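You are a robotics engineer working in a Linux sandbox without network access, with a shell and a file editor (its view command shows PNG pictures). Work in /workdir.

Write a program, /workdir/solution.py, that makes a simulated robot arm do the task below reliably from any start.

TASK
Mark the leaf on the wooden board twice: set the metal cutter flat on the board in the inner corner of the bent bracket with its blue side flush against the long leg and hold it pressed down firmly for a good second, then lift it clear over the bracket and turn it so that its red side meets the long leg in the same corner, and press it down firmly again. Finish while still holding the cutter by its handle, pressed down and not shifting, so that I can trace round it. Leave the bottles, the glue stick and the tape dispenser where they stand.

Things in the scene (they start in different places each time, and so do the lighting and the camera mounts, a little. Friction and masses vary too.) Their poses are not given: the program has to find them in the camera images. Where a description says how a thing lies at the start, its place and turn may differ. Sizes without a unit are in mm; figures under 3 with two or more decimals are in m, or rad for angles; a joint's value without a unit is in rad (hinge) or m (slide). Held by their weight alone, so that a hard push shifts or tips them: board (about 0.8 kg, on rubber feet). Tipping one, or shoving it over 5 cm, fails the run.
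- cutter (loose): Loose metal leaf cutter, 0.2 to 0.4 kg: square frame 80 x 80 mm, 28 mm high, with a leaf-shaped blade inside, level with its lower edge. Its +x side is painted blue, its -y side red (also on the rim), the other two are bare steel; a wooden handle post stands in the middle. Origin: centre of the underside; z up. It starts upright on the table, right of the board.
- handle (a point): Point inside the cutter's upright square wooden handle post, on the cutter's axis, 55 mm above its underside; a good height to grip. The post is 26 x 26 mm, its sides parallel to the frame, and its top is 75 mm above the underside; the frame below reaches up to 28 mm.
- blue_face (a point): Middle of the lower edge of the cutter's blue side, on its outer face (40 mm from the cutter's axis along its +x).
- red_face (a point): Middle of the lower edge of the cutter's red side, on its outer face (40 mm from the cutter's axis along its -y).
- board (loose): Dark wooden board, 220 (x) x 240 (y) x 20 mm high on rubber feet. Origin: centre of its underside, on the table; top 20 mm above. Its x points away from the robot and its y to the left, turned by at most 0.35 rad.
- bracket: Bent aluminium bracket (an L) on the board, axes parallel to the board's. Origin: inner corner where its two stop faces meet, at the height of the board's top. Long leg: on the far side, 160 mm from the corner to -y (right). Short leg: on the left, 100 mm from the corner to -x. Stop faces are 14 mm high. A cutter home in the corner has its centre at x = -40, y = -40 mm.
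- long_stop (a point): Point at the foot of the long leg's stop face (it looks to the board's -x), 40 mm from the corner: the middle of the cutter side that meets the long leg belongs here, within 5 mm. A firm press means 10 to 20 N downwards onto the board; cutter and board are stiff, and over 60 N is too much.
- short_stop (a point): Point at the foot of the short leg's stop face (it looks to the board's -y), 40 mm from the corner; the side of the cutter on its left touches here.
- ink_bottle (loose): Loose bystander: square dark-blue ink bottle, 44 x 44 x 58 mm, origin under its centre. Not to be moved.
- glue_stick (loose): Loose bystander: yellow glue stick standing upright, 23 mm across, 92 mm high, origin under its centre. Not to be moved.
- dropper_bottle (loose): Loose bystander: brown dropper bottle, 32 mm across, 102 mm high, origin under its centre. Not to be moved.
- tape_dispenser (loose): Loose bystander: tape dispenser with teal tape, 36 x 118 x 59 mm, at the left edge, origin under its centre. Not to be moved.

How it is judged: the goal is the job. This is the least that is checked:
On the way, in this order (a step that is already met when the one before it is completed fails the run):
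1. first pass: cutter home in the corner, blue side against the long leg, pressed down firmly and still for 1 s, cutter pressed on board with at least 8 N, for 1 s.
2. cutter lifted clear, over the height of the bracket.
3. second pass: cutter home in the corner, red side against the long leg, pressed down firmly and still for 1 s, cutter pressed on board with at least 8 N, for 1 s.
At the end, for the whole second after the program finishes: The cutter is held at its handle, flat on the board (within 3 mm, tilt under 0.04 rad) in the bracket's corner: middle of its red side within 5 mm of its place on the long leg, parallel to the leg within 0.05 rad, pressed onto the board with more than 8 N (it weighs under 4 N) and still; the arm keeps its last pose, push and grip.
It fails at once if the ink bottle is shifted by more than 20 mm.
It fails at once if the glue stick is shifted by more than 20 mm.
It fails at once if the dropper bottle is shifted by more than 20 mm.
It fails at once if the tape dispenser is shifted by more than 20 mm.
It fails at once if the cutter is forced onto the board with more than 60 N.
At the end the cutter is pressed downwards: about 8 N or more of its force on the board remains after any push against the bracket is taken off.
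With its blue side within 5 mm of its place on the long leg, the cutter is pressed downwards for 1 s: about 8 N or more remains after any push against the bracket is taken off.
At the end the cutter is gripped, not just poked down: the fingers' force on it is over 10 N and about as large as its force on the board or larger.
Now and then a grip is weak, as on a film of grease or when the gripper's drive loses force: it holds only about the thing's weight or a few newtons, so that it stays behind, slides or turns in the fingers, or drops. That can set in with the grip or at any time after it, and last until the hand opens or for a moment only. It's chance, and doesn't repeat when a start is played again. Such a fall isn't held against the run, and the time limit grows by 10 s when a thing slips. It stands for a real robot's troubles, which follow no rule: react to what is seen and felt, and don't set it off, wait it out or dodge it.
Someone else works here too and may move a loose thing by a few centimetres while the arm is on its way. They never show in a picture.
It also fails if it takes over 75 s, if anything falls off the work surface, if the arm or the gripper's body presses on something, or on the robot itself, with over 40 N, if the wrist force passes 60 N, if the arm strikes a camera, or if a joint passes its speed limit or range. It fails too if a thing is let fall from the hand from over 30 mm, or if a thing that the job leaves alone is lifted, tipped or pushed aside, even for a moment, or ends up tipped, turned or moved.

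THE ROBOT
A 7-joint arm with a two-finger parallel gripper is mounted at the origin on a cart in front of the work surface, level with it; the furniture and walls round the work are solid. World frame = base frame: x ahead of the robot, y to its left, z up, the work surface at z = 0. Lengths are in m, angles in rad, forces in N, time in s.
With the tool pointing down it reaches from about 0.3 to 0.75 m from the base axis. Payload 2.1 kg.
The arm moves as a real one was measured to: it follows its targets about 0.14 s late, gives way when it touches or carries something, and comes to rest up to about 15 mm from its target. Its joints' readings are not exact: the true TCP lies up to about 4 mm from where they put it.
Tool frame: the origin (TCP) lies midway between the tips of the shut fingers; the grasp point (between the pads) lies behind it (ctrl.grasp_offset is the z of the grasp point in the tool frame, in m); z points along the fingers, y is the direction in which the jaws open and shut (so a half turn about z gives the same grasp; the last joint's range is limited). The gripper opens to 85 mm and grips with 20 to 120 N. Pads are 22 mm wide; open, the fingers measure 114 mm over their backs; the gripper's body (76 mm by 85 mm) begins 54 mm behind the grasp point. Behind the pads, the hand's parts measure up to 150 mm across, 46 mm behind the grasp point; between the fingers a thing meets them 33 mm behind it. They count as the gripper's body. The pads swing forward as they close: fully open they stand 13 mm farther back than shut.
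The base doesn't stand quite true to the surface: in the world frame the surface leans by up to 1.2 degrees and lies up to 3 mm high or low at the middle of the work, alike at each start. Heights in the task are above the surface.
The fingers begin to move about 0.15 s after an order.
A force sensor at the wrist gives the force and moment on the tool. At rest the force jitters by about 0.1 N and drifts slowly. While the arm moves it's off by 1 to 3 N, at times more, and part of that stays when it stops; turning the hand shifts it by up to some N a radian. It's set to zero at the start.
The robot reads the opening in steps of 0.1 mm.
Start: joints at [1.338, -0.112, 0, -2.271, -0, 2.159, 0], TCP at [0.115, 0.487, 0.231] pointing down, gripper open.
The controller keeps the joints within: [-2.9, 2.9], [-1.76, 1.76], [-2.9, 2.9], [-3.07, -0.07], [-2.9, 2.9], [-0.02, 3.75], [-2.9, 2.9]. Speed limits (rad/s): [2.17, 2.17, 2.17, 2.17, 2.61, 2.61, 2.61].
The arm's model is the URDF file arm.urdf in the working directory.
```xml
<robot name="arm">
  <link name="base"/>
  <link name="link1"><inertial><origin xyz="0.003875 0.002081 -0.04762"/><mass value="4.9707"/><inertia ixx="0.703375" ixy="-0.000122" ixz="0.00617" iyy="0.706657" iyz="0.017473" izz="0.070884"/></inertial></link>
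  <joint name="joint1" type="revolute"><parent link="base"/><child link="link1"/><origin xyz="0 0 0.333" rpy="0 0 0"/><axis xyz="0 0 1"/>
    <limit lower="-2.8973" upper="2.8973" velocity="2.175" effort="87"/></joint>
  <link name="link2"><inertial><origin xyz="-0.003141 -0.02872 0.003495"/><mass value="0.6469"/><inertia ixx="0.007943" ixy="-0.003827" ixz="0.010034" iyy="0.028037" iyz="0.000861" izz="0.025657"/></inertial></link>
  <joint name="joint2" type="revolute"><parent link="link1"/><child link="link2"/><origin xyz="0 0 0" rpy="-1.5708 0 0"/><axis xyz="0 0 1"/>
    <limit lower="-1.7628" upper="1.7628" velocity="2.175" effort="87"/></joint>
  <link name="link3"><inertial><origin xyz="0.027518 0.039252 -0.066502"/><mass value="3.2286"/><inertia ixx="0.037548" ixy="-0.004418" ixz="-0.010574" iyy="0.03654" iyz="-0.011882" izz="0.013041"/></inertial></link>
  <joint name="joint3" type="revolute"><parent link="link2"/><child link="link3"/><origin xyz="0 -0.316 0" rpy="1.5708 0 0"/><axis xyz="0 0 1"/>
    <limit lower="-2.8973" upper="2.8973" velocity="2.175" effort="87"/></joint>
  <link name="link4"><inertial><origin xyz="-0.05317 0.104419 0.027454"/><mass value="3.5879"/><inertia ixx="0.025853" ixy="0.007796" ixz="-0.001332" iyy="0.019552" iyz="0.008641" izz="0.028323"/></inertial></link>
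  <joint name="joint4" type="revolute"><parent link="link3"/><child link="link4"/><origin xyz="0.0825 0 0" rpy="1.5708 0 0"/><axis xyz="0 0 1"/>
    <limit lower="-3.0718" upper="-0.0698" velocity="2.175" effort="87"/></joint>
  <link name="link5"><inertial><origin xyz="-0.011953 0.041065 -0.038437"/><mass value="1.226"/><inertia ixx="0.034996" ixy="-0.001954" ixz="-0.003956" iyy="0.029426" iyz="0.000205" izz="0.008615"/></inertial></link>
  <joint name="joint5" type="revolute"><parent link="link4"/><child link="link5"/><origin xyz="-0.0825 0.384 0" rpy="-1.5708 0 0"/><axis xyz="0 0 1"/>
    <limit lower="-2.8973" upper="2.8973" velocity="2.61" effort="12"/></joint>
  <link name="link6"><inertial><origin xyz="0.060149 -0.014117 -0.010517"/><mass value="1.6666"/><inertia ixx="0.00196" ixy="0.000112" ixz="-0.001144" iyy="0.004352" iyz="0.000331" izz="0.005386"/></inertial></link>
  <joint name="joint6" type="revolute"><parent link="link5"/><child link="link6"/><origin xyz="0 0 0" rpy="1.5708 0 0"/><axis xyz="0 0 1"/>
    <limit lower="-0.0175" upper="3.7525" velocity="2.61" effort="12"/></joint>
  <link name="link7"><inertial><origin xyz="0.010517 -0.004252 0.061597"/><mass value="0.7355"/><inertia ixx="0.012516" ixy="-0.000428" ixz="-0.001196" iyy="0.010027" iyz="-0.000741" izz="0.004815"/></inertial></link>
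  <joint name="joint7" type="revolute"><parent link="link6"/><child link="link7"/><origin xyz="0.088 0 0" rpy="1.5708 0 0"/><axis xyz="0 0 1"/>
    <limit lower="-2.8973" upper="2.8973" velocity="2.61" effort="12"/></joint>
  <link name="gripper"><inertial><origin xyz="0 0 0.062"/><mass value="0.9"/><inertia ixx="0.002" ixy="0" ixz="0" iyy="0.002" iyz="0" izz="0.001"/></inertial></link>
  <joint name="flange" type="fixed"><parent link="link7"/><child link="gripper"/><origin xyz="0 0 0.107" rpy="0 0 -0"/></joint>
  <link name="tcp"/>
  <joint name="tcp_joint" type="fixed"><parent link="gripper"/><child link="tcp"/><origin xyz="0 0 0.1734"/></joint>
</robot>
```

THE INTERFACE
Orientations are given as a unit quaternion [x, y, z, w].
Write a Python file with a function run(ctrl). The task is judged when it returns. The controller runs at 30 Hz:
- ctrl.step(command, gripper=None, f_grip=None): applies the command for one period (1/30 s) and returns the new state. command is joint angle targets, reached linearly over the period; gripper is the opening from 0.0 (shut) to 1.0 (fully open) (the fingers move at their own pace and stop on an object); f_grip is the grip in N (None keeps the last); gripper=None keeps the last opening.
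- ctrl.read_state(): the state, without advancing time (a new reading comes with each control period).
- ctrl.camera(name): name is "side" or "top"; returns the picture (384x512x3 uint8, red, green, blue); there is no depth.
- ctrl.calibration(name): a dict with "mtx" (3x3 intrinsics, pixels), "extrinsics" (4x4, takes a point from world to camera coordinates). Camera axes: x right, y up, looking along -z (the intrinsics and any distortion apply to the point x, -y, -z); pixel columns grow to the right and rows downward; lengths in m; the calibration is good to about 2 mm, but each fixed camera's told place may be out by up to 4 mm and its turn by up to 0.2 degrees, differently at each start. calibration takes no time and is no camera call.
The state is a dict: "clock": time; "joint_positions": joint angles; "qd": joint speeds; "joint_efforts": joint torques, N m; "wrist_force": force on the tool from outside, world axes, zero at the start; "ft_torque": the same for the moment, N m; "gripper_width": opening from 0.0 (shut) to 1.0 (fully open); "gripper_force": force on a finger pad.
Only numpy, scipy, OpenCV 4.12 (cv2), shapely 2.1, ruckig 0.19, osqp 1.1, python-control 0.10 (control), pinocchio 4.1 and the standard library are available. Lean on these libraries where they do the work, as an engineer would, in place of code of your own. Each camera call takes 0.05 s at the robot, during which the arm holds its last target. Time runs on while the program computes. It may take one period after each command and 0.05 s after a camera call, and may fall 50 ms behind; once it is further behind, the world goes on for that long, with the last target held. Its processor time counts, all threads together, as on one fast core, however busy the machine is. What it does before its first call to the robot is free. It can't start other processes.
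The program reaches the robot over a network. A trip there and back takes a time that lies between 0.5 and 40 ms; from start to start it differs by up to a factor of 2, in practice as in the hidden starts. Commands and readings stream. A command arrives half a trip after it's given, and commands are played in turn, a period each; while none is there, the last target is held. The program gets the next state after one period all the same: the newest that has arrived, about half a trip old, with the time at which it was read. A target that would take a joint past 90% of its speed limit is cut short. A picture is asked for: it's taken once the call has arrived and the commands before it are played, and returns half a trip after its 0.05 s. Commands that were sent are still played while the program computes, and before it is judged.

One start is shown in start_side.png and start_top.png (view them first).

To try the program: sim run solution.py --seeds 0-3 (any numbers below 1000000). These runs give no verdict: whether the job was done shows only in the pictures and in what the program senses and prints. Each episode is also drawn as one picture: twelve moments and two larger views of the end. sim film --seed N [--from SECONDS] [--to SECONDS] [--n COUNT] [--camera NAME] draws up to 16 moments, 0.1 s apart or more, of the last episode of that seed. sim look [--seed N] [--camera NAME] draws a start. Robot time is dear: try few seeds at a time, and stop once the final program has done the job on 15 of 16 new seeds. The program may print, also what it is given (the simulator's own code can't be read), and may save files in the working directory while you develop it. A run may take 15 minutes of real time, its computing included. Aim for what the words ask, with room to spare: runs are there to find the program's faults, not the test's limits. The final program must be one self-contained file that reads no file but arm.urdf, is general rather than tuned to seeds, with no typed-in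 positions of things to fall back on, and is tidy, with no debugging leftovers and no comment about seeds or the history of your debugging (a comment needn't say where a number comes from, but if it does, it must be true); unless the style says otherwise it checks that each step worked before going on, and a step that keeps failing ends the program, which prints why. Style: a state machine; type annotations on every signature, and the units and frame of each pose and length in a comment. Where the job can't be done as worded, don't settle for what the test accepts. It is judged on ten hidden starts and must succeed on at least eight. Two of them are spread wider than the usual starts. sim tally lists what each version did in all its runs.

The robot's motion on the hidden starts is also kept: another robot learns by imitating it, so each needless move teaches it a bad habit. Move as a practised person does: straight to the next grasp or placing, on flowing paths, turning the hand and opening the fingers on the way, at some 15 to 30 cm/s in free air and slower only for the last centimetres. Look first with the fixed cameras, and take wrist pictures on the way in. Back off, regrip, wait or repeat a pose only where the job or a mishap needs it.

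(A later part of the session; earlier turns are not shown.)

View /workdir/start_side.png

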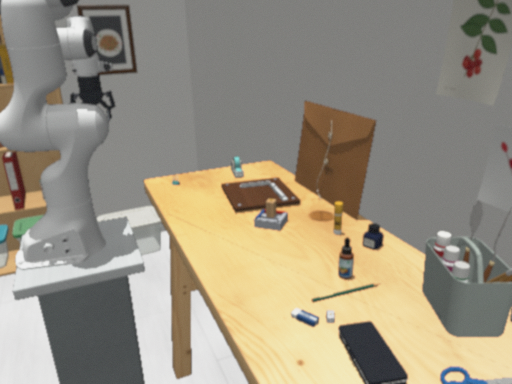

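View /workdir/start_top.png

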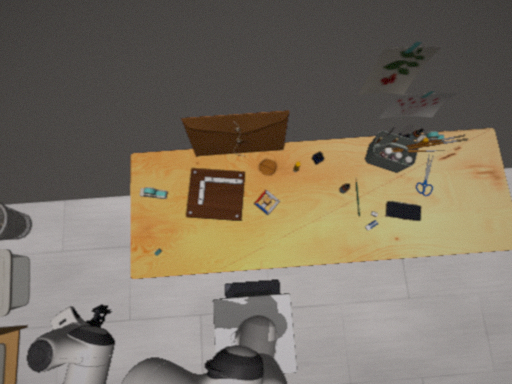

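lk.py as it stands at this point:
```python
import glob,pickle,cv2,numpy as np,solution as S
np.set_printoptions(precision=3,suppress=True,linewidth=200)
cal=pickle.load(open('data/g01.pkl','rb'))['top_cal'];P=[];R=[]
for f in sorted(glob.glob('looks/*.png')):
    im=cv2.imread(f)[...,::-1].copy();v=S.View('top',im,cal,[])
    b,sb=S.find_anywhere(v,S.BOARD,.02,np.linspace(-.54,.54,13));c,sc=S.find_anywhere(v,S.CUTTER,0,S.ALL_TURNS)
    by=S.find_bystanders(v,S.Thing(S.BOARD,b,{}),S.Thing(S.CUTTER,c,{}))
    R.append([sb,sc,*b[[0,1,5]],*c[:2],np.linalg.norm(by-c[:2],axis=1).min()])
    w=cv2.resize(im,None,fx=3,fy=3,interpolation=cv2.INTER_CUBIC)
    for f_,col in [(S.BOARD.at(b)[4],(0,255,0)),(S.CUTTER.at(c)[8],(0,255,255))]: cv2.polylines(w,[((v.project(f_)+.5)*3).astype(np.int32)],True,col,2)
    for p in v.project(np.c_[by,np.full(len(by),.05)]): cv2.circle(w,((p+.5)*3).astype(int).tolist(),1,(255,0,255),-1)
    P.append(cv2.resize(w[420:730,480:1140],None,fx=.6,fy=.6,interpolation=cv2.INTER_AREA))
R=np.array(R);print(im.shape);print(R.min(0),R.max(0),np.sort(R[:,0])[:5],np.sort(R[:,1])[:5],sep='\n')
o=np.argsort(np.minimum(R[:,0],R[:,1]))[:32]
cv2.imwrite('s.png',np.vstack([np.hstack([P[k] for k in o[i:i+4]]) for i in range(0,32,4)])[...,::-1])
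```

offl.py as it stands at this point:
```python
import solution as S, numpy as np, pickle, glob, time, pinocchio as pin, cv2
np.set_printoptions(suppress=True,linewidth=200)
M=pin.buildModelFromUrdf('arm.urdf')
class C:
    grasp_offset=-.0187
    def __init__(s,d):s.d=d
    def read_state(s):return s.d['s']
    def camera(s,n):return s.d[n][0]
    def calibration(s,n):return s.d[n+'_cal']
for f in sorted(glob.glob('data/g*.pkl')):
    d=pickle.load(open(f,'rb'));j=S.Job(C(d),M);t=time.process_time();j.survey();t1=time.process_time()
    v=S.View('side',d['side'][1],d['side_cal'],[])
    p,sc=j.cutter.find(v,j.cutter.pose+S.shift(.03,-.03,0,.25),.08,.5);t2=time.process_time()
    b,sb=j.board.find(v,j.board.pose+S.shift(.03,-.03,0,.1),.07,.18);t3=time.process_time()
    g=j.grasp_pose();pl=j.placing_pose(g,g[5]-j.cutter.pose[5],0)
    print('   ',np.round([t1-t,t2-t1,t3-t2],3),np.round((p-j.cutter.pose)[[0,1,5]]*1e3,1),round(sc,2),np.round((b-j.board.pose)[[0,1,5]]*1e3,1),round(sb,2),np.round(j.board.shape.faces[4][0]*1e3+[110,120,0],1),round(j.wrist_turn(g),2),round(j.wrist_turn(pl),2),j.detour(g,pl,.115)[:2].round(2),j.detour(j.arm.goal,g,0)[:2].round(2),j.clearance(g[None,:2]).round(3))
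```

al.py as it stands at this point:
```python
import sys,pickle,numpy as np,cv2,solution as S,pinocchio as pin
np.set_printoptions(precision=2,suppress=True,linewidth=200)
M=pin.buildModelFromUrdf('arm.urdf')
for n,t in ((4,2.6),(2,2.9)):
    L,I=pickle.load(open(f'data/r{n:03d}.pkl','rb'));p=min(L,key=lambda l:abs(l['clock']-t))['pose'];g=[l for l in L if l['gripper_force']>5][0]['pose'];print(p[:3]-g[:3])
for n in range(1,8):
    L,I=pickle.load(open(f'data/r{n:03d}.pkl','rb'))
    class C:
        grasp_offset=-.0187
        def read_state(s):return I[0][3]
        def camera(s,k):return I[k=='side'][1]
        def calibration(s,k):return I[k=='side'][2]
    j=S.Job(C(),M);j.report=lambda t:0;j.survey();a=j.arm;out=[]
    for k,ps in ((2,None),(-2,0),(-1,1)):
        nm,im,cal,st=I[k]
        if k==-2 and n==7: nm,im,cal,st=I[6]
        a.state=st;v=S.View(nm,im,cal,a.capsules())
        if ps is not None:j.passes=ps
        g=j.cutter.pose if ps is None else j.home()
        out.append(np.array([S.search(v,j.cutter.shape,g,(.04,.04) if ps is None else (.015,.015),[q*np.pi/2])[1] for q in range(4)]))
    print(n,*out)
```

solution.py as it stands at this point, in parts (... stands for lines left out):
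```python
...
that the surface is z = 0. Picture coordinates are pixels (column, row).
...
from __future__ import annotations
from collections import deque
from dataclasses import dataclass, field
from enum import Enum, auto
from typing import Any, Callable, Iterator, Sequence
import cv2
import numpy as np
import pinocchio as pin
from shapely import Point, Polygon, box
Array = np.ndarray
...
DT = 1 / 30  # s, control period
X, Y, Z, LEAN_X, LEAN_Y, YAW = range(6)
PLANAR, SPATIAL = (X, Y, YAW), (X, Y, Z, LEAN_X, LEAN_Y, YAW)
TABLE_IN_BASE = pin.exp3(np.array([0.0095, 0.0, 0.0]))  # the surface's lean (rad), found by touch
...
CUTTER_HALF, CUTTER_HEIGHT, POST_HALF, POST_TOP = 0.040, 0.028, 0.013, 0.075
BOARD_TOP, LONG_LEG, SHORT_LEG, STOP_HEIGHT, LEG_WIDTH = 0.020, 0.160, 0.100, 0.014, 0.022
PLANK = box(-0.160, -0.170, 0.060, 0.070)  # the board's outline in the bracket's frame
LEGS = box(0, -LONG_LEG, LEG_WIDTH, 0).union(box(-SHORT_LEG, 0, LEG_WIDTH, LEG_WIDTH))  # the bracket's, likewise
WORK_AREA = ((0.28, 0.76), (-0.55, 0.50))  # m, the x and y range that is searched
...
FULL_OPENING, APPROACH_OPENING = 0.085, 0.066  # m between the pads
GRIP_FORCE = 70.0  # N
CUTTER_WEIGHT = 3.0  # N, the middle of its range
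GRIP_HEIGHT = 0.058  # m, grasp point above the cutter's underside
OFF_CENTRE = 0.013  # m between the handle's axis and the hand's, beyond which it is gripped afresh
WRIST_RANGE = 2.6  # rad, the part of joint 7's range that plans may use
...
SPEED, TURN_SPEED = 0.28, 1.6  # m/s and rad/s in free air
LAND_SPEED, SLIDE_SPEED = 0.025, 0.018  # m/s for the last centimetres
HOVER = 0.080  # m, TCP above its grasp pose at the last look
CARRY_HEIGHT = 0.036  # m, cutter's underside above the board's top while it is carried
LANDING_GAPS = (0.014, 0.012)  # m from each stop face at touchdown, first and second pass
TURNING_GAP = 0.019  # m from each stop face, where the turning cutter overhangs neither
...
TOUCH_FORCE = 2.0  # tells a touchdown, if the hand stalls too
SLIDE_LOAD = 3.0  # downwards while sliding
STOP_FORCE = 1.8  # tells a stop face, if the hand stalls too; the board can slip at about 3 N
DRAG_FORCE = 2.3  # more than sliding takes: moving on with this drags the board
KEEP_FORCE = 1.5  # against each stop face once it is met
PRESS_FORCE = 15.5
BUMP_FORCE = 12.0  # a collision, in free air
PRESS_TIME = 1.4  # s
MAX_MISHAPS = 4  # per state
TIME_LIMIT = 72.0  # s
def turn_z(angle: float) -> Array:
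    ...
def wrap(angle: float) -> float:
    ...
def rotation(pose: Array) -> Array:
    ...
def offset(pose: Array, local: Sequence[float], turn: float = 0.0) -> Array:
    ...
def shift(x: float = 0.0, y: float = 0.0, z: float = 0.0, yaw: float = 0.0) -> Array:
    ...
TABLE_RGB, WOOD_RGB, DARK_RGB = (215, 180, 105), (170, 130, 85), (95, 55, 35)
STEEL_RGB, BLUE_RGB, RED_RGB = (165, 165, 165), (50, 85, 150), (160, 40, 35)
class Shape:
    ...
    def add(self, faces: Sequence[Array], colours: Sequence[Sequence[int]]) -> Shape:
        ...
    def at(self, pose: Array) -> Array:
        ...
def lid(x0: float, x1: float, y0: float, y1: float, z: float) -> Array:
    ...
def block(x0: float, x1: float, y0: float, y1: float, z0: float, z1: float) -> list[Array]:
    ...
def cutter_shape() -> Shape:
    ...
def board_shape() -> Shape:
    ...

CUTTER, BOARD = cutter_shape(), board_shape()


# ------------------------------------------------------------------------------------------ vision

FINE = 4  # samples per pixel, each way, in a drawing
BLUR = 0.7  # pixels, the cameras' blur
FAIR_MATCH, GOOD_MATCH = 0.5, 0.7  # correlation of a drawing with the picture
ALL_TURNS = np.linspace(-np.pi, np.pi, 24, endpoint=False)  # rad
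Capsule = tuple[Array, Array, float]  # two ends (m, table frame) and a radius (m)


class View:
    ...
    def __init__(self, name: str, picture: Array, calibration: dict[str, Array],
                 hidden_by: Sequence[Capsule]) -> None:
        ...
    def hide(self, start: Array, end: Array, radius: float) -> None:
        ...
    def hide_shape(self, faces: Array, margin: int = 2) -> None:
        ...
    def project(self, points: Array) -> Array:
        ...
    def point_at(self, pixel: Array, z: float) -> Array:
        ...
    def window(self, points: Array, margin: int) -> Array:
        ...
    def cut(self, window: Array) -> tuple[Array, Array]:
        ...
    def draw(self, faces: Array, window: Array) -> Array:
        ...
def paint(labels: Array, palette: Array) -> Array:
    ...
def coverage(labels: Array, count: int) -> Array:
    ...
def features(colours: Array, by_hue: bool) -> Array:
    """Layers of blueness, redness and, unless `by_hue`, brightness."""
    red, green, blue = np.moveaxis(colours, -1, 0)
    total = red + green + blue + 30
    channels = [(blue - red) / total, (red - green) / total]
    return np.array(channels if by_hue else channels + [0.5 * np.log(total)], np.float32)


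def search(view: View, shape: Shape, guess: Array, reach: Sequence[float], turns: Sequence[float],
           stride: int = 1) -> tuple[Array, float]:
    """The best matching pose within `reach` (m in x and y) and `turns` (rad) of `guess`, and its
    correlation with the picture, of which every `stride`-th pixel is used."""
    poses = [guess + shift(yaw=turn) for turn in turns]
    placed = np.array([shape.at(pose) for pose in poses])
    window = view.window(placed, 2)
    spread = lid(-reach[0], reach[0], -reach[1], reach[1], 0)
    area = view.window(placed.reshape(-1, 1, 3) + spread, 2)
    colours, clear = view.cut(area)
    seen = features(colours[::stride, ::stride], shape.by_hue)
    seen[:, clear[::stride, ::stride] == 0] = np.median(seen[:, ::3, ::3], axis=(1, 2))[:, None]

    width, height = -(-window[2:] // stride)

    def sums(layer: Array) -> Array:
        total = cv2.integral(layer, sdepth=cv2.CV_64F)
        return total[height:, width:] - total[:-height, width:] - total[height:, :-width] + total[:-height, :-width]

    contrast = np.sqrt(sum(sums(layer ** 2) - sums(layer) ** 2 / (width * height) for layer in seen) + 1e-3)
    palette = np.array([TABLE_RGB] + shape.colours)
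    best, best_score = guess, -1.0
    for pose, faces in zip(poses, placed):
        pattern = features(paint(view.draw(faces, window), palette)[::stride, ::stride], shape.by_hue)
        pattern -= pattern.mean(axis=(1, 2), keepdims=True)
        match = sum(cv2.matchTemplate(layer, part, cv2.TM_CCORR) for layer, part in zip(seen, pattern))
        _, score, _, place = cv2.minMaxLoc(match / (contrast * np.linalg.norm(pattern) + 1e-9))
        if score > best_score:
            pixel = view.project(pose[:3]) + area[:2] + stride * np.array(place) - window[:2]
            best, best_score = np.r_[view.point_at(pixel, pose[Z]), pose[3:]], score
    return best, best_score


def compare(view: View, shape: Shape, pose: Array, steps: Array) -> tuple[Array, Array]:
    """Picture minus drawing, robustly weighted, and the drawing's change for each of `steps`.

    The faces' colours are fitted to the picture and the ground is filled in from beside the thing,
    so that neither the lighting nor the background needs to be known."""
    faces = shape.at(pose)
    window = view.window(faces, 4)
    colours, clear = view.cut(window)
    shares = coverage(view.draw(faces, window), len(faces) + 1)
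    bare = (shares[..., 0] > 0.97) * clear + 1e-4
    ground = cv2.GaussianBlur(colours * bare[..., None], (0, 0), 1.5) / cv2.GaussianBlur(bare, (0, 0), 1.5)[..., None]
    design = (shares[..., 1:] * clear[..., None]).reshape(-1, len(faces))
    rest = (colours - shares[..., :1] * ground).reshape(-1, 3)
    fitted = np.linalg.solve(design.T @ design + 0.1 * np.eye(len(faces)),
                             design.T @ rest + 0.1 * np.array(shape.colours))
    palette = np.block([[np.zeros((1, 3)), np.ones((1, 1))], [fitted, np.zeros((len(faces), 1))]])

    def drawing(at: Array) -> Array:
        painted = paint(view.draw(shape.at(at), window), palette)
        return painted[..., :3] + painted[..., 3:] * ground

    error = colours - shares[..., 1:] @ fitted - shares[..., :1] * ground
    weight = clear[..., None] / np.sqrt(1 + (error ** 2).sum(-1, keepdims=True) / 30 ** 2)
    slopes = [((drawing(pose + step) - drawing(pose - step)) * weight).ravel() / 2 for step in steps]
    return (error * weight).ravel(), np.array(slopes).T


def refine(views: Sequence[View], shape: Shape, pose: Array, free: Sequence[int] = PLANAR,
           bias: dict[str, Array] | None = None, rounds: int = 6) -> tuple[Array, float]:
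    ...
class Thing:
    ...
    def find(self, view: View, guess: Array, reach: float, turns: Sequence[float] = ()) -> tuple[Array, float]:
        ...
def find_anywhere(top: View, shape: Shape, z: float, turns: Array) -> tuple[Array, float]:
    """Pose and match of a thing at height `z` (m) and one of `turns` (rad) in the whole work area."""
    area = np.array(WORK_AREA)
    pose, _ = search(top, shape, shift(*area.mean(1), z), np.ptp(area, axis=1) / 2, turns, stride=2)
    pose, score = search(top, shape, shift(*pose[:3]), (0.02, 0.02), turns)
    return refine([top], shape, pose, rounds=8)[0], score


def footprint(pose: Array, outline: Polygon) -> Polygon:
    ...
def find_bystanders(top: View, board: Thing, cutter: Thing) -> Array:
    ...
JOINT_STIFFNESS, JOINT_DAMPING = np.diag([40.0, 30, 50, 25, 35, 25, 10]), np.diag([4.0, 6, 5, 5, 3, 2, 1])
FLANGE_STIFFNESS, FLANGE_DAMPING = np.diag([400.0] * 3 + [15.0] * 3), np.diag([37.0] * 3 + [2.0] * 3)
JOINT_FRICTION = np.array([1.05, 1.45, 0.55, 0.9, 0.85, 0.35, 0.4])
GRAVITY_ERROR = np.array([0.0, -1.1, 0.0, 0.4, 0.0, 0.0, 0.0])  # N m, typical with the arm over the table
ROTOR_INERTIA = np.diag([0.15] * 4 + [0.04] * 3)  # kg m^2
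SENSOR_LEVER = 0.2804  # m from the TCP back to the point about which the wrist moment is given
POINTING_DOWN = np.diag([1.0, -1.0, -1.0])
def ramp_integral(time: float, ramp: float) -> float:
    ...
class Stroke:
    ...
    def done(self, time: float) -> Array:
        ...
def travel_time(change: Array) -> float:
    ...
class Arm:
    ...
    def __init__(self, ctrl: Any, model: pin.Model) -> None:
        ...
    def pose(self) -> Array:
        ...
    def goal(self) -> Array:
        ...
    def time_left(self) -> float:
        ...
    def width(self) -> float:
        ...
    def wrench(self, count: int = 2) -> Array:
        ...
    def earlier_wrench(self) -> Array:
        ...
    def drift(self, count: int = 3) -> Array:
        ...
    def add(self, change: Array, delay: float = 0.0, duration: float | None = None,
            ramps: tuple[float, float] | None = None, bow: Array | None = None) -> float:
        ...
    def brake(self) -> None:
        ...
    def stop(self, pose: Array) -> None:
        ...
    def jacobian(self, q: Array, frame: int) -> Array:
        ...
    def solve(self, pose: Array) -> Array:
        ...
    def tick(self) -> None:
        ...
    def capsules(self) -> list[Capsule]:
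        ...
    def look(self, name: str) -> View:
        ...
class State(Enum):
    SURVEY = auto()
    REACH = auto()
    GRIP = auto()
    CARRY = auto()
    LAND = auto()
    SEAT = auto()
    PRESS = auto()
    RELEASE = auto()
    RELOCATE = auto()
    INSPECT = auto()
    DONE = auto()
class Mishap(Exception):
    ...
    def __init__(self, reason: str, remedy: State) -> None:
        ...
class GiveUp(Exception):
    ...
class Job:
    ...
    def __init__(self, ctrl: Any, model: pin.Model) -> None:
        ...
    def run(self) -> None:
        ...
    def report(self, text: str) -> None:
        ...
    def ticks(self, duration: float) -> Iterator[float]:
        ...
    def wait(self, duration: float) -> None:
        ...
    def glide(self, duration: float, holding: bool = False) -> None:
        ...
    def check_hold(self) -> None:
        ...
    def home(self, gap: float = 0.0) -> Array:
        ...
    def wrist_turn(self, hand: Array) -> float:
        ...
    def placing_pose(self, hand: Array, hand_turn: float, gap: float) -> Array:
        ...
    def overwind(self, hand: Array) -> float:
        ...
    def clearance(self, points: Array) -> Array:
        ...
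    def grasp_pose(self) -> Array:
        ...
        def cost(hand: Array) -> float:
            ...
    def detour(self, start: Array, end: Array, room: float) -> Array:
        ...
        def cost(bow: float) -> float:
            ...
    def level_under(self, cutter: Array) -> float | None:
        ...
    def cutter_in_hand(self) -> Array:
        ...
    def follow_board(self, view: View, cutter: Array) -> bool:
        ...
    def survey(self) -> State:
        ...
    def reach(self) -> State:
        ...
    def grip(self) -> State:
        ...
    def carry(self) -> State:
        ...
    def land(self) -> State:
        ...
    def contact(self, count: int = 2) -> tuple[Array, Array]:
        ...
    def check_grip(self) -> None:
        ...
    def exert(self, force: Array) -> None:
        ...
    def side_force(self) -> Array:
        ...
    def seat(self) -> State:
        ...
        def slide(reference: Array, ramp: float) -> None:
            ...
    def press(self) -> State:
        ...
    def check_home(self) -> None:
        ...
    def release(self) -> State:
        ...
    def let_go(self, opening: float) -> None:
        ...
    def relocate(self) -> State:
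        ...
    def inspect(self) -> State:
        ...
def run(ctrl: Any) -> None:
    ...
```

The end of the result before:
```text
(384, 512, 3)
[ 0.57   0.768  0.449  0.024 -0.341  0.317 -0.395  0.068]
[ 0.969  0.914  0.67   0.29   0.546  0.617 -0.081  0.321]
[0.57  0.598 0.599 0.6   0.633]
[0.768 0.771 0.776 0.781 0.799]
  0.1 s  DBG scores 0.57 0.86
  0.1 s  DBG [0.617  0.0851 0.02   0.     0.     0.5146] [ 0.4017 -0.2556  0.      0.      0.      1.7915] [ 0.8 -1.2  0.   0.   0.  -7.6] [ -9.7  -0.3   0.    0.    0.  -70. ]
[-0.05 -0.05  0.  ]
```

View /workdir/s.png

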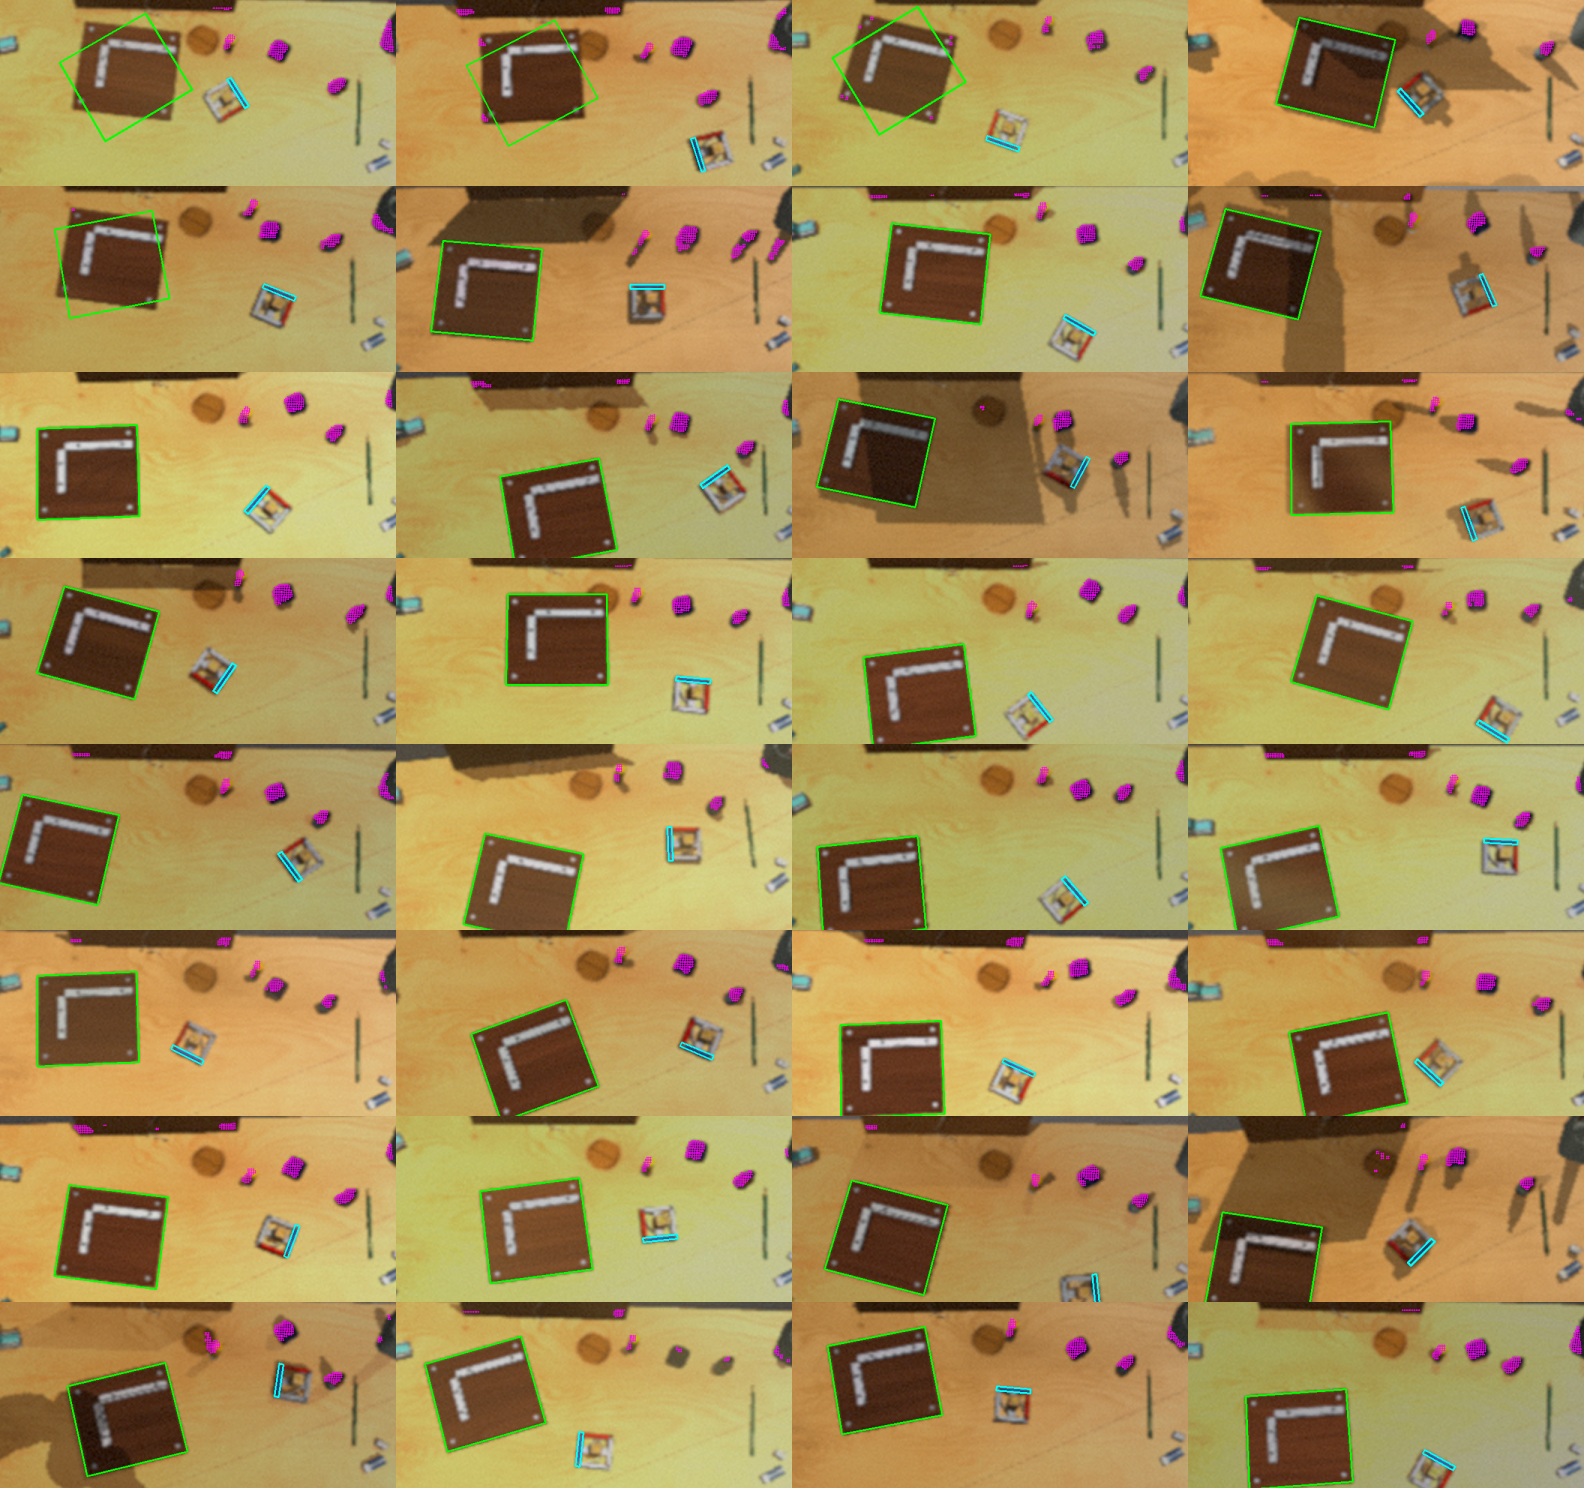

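```bash
cd /workdir; python - <<'E'
s=open('solution.py').read()
def B(a,b,new):
    global s
    i=s.index(a);j=s.index(b,i);s=s[:i]+new+s[j:]
B("def search(","def compare(",'''def correlate(layer: Array, pattern: Array) -> Array:
    return cv2.matchTemplate(layer, pattern, cv2.TM_CCORR)


def search(view: View, shape: Shape, guess: Array, reach: Sequence[float], turns: Sequence[float],
           stride: int = 1) -> tuple[Array, float]:
    """The best matching pose within `reach` (m in x and y) and `turns` (rad) of `guess`, and its
    correlation with the picture. Only the thing and a thin rim of ground round it count, and only
    every `stride`-th pixel."""
    spread = lid(-reach[0], reach[0], -reach[1], reach[1], 0)
    palette = np.array([TABLE_RGB] + shape.colours)
    best, best_score = guess, -1.0
    for turn in turns:
        pose = guess + shift(yaw=turn)
        faces = shape.at(pose)
        window, area = view.window(faces, RIM), view.window(faces.reshape(-1, 1, 3) + spread, RIM)
        colours, clear = view.cut(area)
        seen = features(colours[::stride, ::stride], shape.by_hue)
        seen -= np.median(seen[:, ::4, ::4], axis=(1, 2))[:, None, None]
        seen *= clear[::stride, ::stride]

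        labels = view.draw(faces, window)
        outline = np.minimum(labels[FINE // 2::FINE, FINE // 2::FINE], 1)
        mask = cv2.dilate(outline, np.ones((2 * RIM + 1,) * 2))[::stride, ::stride].astype(np.float32)
        pattern = features(paint(labels, palette)[::stride, ::stride], shape.by_hue)
        pattern = (pattern - pattern[:, mask > 0].mean(1)[:, None, None]) * mask

        variance = correlate((seen ** 2).sum(0), mask) - sum(correlate(layer, mask) ** 2 for layer in seen) / mask.sum()
        match = sum(map(correlate, seen, pattern)) / np.sqrt(np.maximum(variance, 0.01) * np.sum(pattern ** 2))
        _, score, _, place = cv2.minMaxLoc(match)
        if score > best_score:
            pixel = view.project(pose[:3]) + area[:2] + stride * np.array(place) - window[:2]
            best, best_score = np.r_[view.point_at(pixel, pose[Z]), pose[3:]], score
    return best, best_score


''')
s=s.replace("BLUR = 0.7 ","RIM = 3  # pixels of ground round a thing that count in a search\nBLUR = 0.7 ")
s=s.replace("pose, score = search(top, shape, shift(*pose[:3]), (0.02, 0.02), turns)","pose, score = search(top, shape, shift(*pose[:3]), (0.03, 0.03), turns)")
open('solution.py','w').write(s)
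E
python lk.py; python al.py;  OMP_NUM_THREADS=1 python - <<'E'
s=open('/workdir/offl.py').read().replace(",.08,.5)",",.08,np.linspace(-.5,.5,5))").replace(",.07,.18)",",.07,np.linspace(-.24,.24,7))").replace("j.survey()","j.report=lambda t:0;j.survey()").replace("S.Job(C(d),M)","S.Job(C(d),M.copy())")
open('/workdir/offl.py','w').write(s)
E
OMP_NUM_THREADS=1 python offl.py
```

View /workdir/s.png

```text
(384, 512, 3)
[ 0.798  0.773  0.449  0.024 -0.341  0.317 -0.395  0.068]
[ 0.951  0.914  0.68   0.29   0.338  0.617 -0.081  0.321]
[0.798 0.814 0.817 0.827 0.835]
[0.773 0.777 0.791 0.794 0.805]
[-0.07  0.13  0.1 ]
[-0.09  0.24  0.12]
1 [0.93 0.34 0.33 0.42] [ 0.92 -0.01  0.03 -0.12] [0.72 0.69 0.63 0.05]
2 [0.82 0.5  0.35 0.45] [ 0.9   0.04  0.2  -0.07] [ 0.75  0.56  0.46 -0.09]
3 [0.87 0.53 0.51 0.36] [ 0.9   0.02  0.18 -0.14] [0.62 0.48 0.29 0.03]
4 [0.93 0.38 0.35 0.5 ] [ 0.9  -0.15 -0.06 -0.16] [ 0.73  0.55  0.54 -0.07]
5 [0.92 0.38 0.3  0.48] [ 0.92 -0.05 -0.01 -0.22] [ 0.76  0.61  0.61 -0.06]
6 [0.93 0.34 0.39 0.53] [ 0.91 -0.11  0.05 -0.17] [0.77 0.58 0.55 0.13]
7 [0.93 0.52 0.28 0.46] [ 0.88 -0.15 -0.   -0.11] [0.73 0.52 0.5  0.13]
    [0.85  0.042 0.187] [-0.2  0.1  8.3] 0.94 [-0.2 -1.5 -1.3] 0.89 [-50. -50.   0.] -0.65 0.51 [-0.  0.] [0.02 0.01] [0.236]
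    [0.864 0.052 0.223] [-0.2  0.4 -7.1] 0.81 [-1.3  0.  -5.6] 0.81 [-50. -50.   0.] -2.0 1.85 [-0.  0.] [0.03 0.01] [0.14]
    [0.902 0.036 0.203] [-0.2  1.2 -6. ] 0.84 [0.4 0.  3.1] 0.88 [-50. -50.   0.] -0.49 1.69 [-0.  0.] [0.07 0.02] [0.264]
    [0.807 0.023 0.191] [ 0.5 -0.2 -0.7] 0.91 [ 0.6  0.  -4.4] 0.85 [-50. -50.   0.] -0.13 0.65 [-0. -0.] [0. 0.] [0.131]
    [0.796 0.034 0.171] [-0.  -0.1  0.4] 0.92 [-0.2  0.1  0.7] 0.89 [-50. -50.   0.] 0.03 0.65 [-0.  0.] [0.05 0.02] [0.133]
    [0.773 0.037 0.184] [ 0.1 -0.6 -2.4] 0.93 [-1.3 -0.4  2.1] 0.9 [-50. -50.   0.] 1.06 0.45 [-0.03 -0.  ] [0. 0.] [0.111]
    [0.808 0.04  0.188] [-0.1  0.   0.1] 0.91 [-0.3  0.   0.9] 0.85 [-50. -50.   0.] 0.53 0.36 [-0. -0.] [0.02 0.01] [0.227]
    [0.782 0.038 0.202] [-0.1  0.   6.1] 0.93 [-0.6 -0.1 -0. ] 0.83 [-50. -50.   0.] 0.35 0.28 [-0.  0.] [0.05 0.02] [0.13]
    [0.8   0.036 0.228] [-0.3  0.   1.4] 0.9 [-0.4  0.8 -0.7] 0.9 [-50. -50.   0.] -0.89 -0.05 [-0.06 -0.02] [0. 0.] [0.081]
    [0.758 0.034 0.187] [ 0.1  0.  -2. ] 0.85 [0.1 0.1 6.1] 0.87 [-50. -50.   0.] -1.48 1.63 [-0.04 -0.  ] [0. 0.] [0.1]
    [0.783 0.027 0.198] [-0.  -0.4  0.4] 0.89 [ 0.4 -0.4 -0.9] 0.88 [-50. -50.   0.] -0.27 1.84 [-0.  0.] [0.04 0.02] [0.226]
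    [0.78  0.034 0.193] [-0.1 -0.1  2.5] 0.93 [-0.1  0.   0.7] 0.88 [-50. -50.   0.] 0.52 0.36 [-0. -0.] [0.02 0.01] [0.105]
```

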